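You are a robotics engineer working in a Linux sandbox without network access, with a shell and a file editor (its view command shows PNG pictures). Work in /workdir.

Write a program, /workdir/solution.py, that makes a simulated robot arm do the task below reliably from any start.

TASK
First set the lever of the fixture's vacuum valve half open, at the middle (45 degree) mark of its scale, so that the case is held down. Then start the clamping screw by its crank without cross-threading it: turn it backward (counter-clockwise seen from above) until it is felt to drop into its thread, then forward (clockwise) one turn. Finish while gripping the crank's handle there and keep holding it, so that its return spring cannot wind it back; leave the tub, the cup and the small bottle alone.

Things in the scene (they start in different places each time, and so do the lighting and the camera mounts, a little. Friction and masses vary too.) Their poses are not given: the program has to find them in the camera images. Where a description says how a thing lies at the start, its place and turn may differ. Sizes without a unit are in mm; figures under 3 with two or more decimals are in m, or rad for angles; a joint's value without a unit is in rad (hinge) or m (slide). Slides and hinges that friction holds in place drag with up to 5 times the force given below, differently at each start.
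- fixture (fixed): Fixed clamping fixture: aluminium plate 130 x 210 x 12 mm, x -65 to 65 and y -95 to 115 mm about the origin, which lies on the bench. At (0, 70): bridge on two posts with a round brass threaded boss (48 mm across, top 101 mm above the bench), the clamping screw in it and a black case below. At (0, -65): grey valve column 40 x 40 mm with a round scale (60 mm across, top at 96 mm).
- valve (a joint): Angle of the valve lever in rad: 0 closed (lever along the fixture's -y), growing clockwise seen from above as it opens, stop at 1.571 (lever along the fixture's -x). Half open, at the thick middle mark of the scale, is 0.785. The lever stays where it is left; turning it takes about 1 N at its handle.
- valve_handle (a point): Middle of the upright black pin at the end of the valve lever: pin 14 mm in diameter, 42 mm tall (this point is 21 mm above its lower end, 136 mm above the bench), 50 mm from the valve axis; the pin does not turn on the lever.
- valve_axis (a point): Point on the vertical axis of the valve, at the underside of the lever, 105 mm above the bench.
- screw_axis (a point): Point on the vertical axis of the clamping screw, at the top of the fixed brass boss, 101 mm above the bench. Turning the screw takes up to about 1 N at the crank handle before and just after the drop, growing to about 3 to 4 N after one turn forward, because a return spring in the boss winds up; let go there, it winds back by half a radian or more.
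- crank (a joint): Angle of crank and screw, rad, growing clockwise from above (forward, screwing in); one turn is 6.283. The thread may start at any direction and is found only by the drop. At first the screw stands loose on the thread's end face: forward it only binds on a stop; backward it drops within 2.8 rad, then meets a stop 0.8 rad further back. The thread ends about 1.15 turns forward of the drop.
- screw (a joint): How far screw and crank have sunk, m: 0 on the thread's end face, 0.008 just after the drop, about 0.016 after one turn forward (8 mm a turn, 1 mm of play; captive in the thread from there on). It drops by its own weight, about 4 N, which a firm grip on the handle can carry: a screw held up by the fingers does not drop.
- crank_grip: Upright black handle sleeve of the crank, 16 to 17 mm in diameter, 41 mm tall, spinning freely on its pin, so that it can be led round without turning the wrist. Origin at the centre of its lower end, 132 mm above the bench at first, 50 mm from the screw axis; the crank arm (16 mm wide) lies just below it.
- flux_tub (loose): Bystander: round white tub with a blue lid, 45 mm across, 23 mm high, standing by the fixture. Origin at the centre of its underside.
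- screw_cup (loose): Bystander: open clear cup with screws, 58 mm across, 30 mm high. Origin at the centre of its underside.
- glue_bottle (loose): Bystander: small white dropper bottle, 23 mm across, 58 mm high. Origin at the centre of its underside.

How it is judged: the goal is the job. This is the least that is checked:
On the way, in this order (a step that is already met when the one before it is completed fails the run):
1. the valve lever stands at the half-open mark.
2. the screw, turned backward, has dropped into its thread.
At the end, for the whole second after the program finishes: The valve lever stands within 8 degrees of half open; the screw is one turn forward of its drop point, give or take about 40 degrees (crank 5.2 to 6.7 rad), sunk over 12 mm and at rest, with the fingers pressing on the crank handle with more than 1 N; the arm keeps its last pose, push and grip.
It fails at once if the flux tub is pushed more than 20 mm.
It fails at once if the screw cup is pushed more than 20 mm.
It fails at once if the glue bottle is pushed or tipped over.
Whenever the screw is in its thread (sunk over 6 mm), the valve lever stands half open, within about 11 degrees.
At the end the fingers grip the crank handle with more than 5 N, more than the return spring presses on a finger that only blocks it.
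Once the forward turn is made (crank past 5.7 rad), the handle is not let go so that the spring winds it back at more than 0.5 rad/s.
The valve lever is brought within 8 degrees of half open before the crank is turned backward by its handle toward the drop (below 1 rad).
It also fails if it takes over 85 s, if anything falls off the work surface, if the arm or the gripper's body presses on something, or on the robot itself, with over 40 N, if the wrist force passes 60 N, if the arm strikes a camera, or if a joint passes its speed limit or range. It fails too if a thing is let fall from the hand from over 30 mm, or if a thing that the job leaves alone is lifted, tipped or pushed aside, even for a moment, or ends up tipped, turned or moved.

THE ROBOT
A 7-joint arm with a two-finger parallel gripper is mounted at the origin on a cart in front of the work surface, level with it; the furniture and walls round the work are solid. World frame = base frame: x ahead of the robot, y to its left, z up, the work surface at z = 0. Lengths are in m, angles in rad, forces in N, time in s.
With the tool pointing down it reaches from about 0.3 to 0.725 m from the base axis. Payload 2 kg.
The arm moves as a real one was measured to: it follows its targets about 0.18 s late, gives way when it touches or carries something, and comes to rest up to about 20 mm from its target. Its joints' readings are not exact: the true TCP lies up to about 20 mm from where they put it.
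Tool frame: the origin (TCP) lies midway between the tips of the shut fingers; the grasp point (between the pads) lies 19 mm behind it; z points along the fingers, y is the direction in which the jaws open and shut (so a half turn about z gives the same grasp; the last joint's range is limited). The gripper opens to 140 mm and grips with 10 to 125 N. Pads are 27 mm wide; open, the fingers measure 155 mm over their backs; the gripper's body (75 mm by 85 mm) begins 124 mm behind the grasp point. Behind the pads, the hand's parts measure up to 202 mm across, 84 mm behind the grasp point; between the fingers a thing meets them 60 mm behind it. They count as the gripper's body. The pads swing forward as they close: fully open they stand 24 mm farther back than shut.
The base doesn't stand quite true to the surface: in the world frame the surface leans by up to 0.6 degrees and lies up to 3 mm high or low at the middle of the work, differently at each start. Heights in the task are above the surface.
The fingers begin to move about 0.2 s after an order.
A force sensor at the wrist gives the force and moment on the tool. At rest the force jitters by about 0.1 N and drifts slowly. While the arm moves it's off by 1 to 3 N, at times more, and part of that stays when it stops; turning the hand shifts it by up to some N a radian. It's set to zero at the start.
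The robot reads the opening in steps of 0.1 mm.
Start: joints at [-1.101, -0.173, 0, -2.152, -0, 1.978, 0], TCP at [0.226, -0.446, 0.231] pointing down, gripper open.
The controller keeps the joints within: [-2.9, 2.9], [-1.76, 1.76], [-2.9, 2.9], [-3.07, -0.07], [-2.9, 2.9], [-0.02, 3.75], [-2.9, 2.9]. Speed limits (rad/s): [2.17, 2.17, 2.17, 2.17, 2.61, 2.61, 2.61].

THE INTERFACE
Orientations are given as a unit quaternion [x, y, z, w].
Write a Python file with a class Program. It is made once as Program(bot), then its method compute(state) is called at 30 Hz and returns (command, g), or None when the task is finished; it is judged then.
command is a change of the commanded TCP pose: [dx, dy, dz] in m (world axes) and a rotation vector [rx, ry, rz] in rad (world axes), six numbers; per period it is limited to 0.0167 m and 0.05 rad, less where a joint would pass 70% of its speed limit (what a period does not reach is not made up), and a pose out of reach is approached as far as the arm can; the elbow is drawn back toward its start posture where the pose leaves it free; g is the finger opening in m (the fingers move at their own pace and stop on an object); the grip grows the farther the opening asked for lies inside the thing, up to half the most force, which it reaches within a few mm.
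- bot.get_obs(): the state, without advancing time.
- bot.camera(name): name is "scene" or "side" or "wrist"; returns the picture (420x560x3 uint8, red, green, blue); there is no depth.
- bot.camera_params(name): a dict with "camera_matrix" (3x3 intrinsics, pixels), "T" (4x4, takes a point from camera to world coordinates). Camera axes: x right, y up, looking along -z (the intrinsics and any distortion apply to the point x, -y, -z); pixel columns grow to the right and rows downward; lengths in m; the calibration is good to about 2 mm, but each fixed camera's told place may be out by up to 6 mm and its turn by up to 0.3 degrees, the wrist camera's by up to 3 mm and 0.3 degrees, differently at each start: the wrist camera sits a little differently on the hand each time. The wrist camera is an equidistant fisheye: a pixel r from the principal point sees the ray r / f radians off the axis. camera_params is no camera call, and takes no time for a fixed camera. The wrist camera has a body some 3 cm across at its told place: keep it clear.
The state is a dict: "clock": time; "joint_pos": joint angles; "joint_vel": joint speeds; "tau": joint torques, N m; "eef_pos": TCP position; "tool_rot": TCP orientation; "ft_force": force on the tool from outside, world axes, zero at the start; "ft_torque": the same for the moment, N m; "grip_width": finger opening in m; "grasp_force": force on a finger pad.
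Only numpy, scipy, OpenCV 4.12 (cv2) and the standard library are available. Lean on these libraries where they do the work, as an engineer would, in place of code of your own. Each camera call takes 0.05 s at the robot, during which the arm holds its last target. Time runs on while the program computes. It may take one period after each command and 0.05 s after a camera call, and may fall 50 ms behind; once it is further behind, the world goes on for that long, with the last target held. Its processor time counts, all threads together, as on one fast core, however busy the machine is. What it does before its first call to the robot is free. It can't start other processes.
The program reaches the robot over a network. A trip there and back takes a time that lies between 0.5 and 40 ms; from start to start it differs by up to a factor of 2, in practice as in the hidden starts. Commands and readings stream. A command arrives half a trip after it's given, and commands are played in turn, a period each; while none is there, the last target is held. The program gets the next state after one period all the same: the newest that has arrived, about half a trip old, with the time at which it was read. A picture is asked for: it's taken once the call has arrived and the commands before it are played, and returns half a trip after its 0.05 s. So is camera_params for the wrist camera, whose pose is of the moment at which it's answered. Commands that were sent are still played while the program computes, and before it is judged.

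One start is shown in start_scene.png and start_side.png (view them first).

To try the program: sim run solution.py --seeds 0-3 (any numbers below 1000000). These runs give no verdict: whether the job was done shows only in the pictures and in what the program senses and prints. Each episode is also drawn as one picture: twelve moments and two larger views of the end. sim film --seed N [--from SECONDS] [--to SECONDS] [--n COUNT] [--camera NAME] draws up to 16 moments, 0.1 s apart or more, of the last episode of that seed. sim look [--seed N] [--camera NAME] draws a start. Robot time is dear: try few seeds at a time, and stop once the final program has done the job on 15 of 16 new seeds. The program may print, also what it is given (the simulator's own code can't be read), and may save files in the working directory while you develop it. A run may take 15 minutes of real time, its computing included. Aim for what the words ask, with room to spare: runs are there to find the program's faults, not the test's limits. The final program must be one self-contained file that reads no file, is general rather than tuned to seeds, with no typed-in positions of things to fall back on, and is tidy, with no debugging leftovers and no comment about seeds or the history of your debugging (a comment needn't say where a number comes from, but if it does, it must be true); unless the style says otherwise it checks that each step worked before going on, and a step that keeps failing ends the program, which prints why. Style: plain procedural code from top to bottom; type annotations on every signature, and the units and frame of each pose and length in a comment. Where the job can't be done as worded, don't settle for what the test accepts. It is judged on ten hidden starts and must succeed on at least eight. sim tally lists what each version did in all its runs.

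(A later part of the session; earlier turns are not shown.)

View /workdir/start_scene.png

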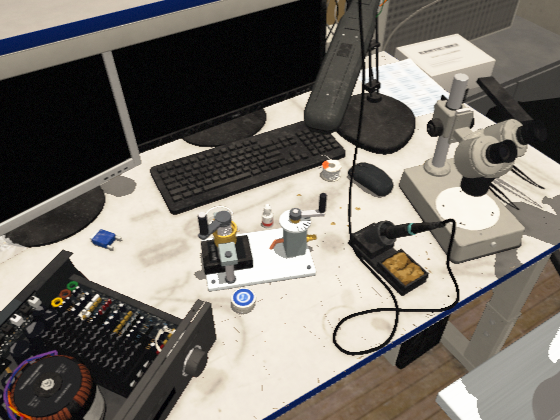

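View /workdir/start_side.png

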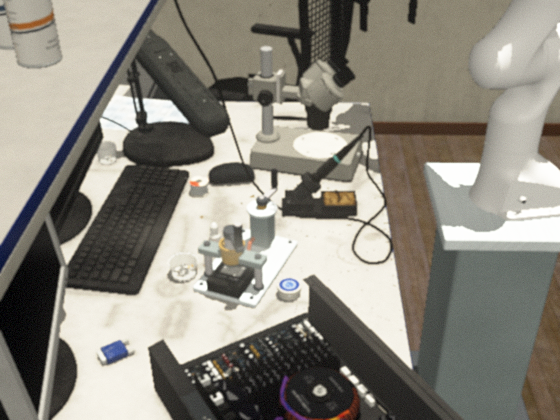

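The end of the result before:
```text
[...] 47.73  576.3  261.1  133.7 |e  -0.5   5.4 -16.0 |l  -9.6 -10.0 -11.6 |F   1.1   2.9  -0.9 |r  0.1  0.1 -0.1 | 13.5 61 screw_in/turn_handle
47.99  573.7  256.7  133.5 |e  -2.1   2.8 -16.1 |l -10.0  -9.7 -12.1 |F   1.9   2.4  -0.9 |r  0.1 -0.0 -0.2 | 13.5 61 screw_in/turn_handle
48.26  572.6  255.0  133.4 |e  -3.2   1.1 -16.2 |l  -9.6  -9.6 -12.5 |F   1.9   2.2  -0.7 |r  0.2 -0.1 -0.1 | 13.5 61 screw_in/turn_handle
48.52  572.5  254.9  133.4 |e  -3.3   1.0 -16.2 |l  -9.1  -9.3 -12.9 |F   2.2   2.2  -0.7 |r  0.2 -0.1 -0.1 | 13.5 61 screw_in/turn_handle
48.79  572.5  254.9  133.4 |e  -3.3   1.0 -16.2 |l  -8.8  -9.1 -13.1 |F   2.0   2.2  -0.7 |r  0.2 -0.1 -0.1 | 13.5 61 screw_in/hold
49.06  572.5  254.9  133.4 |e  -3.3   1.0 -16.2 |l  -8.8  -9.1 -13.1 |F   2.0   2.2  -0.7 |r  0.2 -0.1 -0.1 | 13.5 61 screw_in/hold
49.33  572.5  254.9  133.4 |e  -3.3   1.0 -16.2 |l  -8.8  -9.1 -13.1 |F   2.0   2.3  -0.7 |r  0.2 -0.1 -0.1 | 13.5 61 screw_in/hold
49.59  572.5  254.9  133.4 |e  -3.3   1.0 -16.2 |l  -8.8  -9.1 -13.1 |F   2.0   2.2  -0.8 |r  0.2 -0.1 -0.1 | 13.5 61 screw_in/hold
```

View /workdir/pics/film_5_1.png

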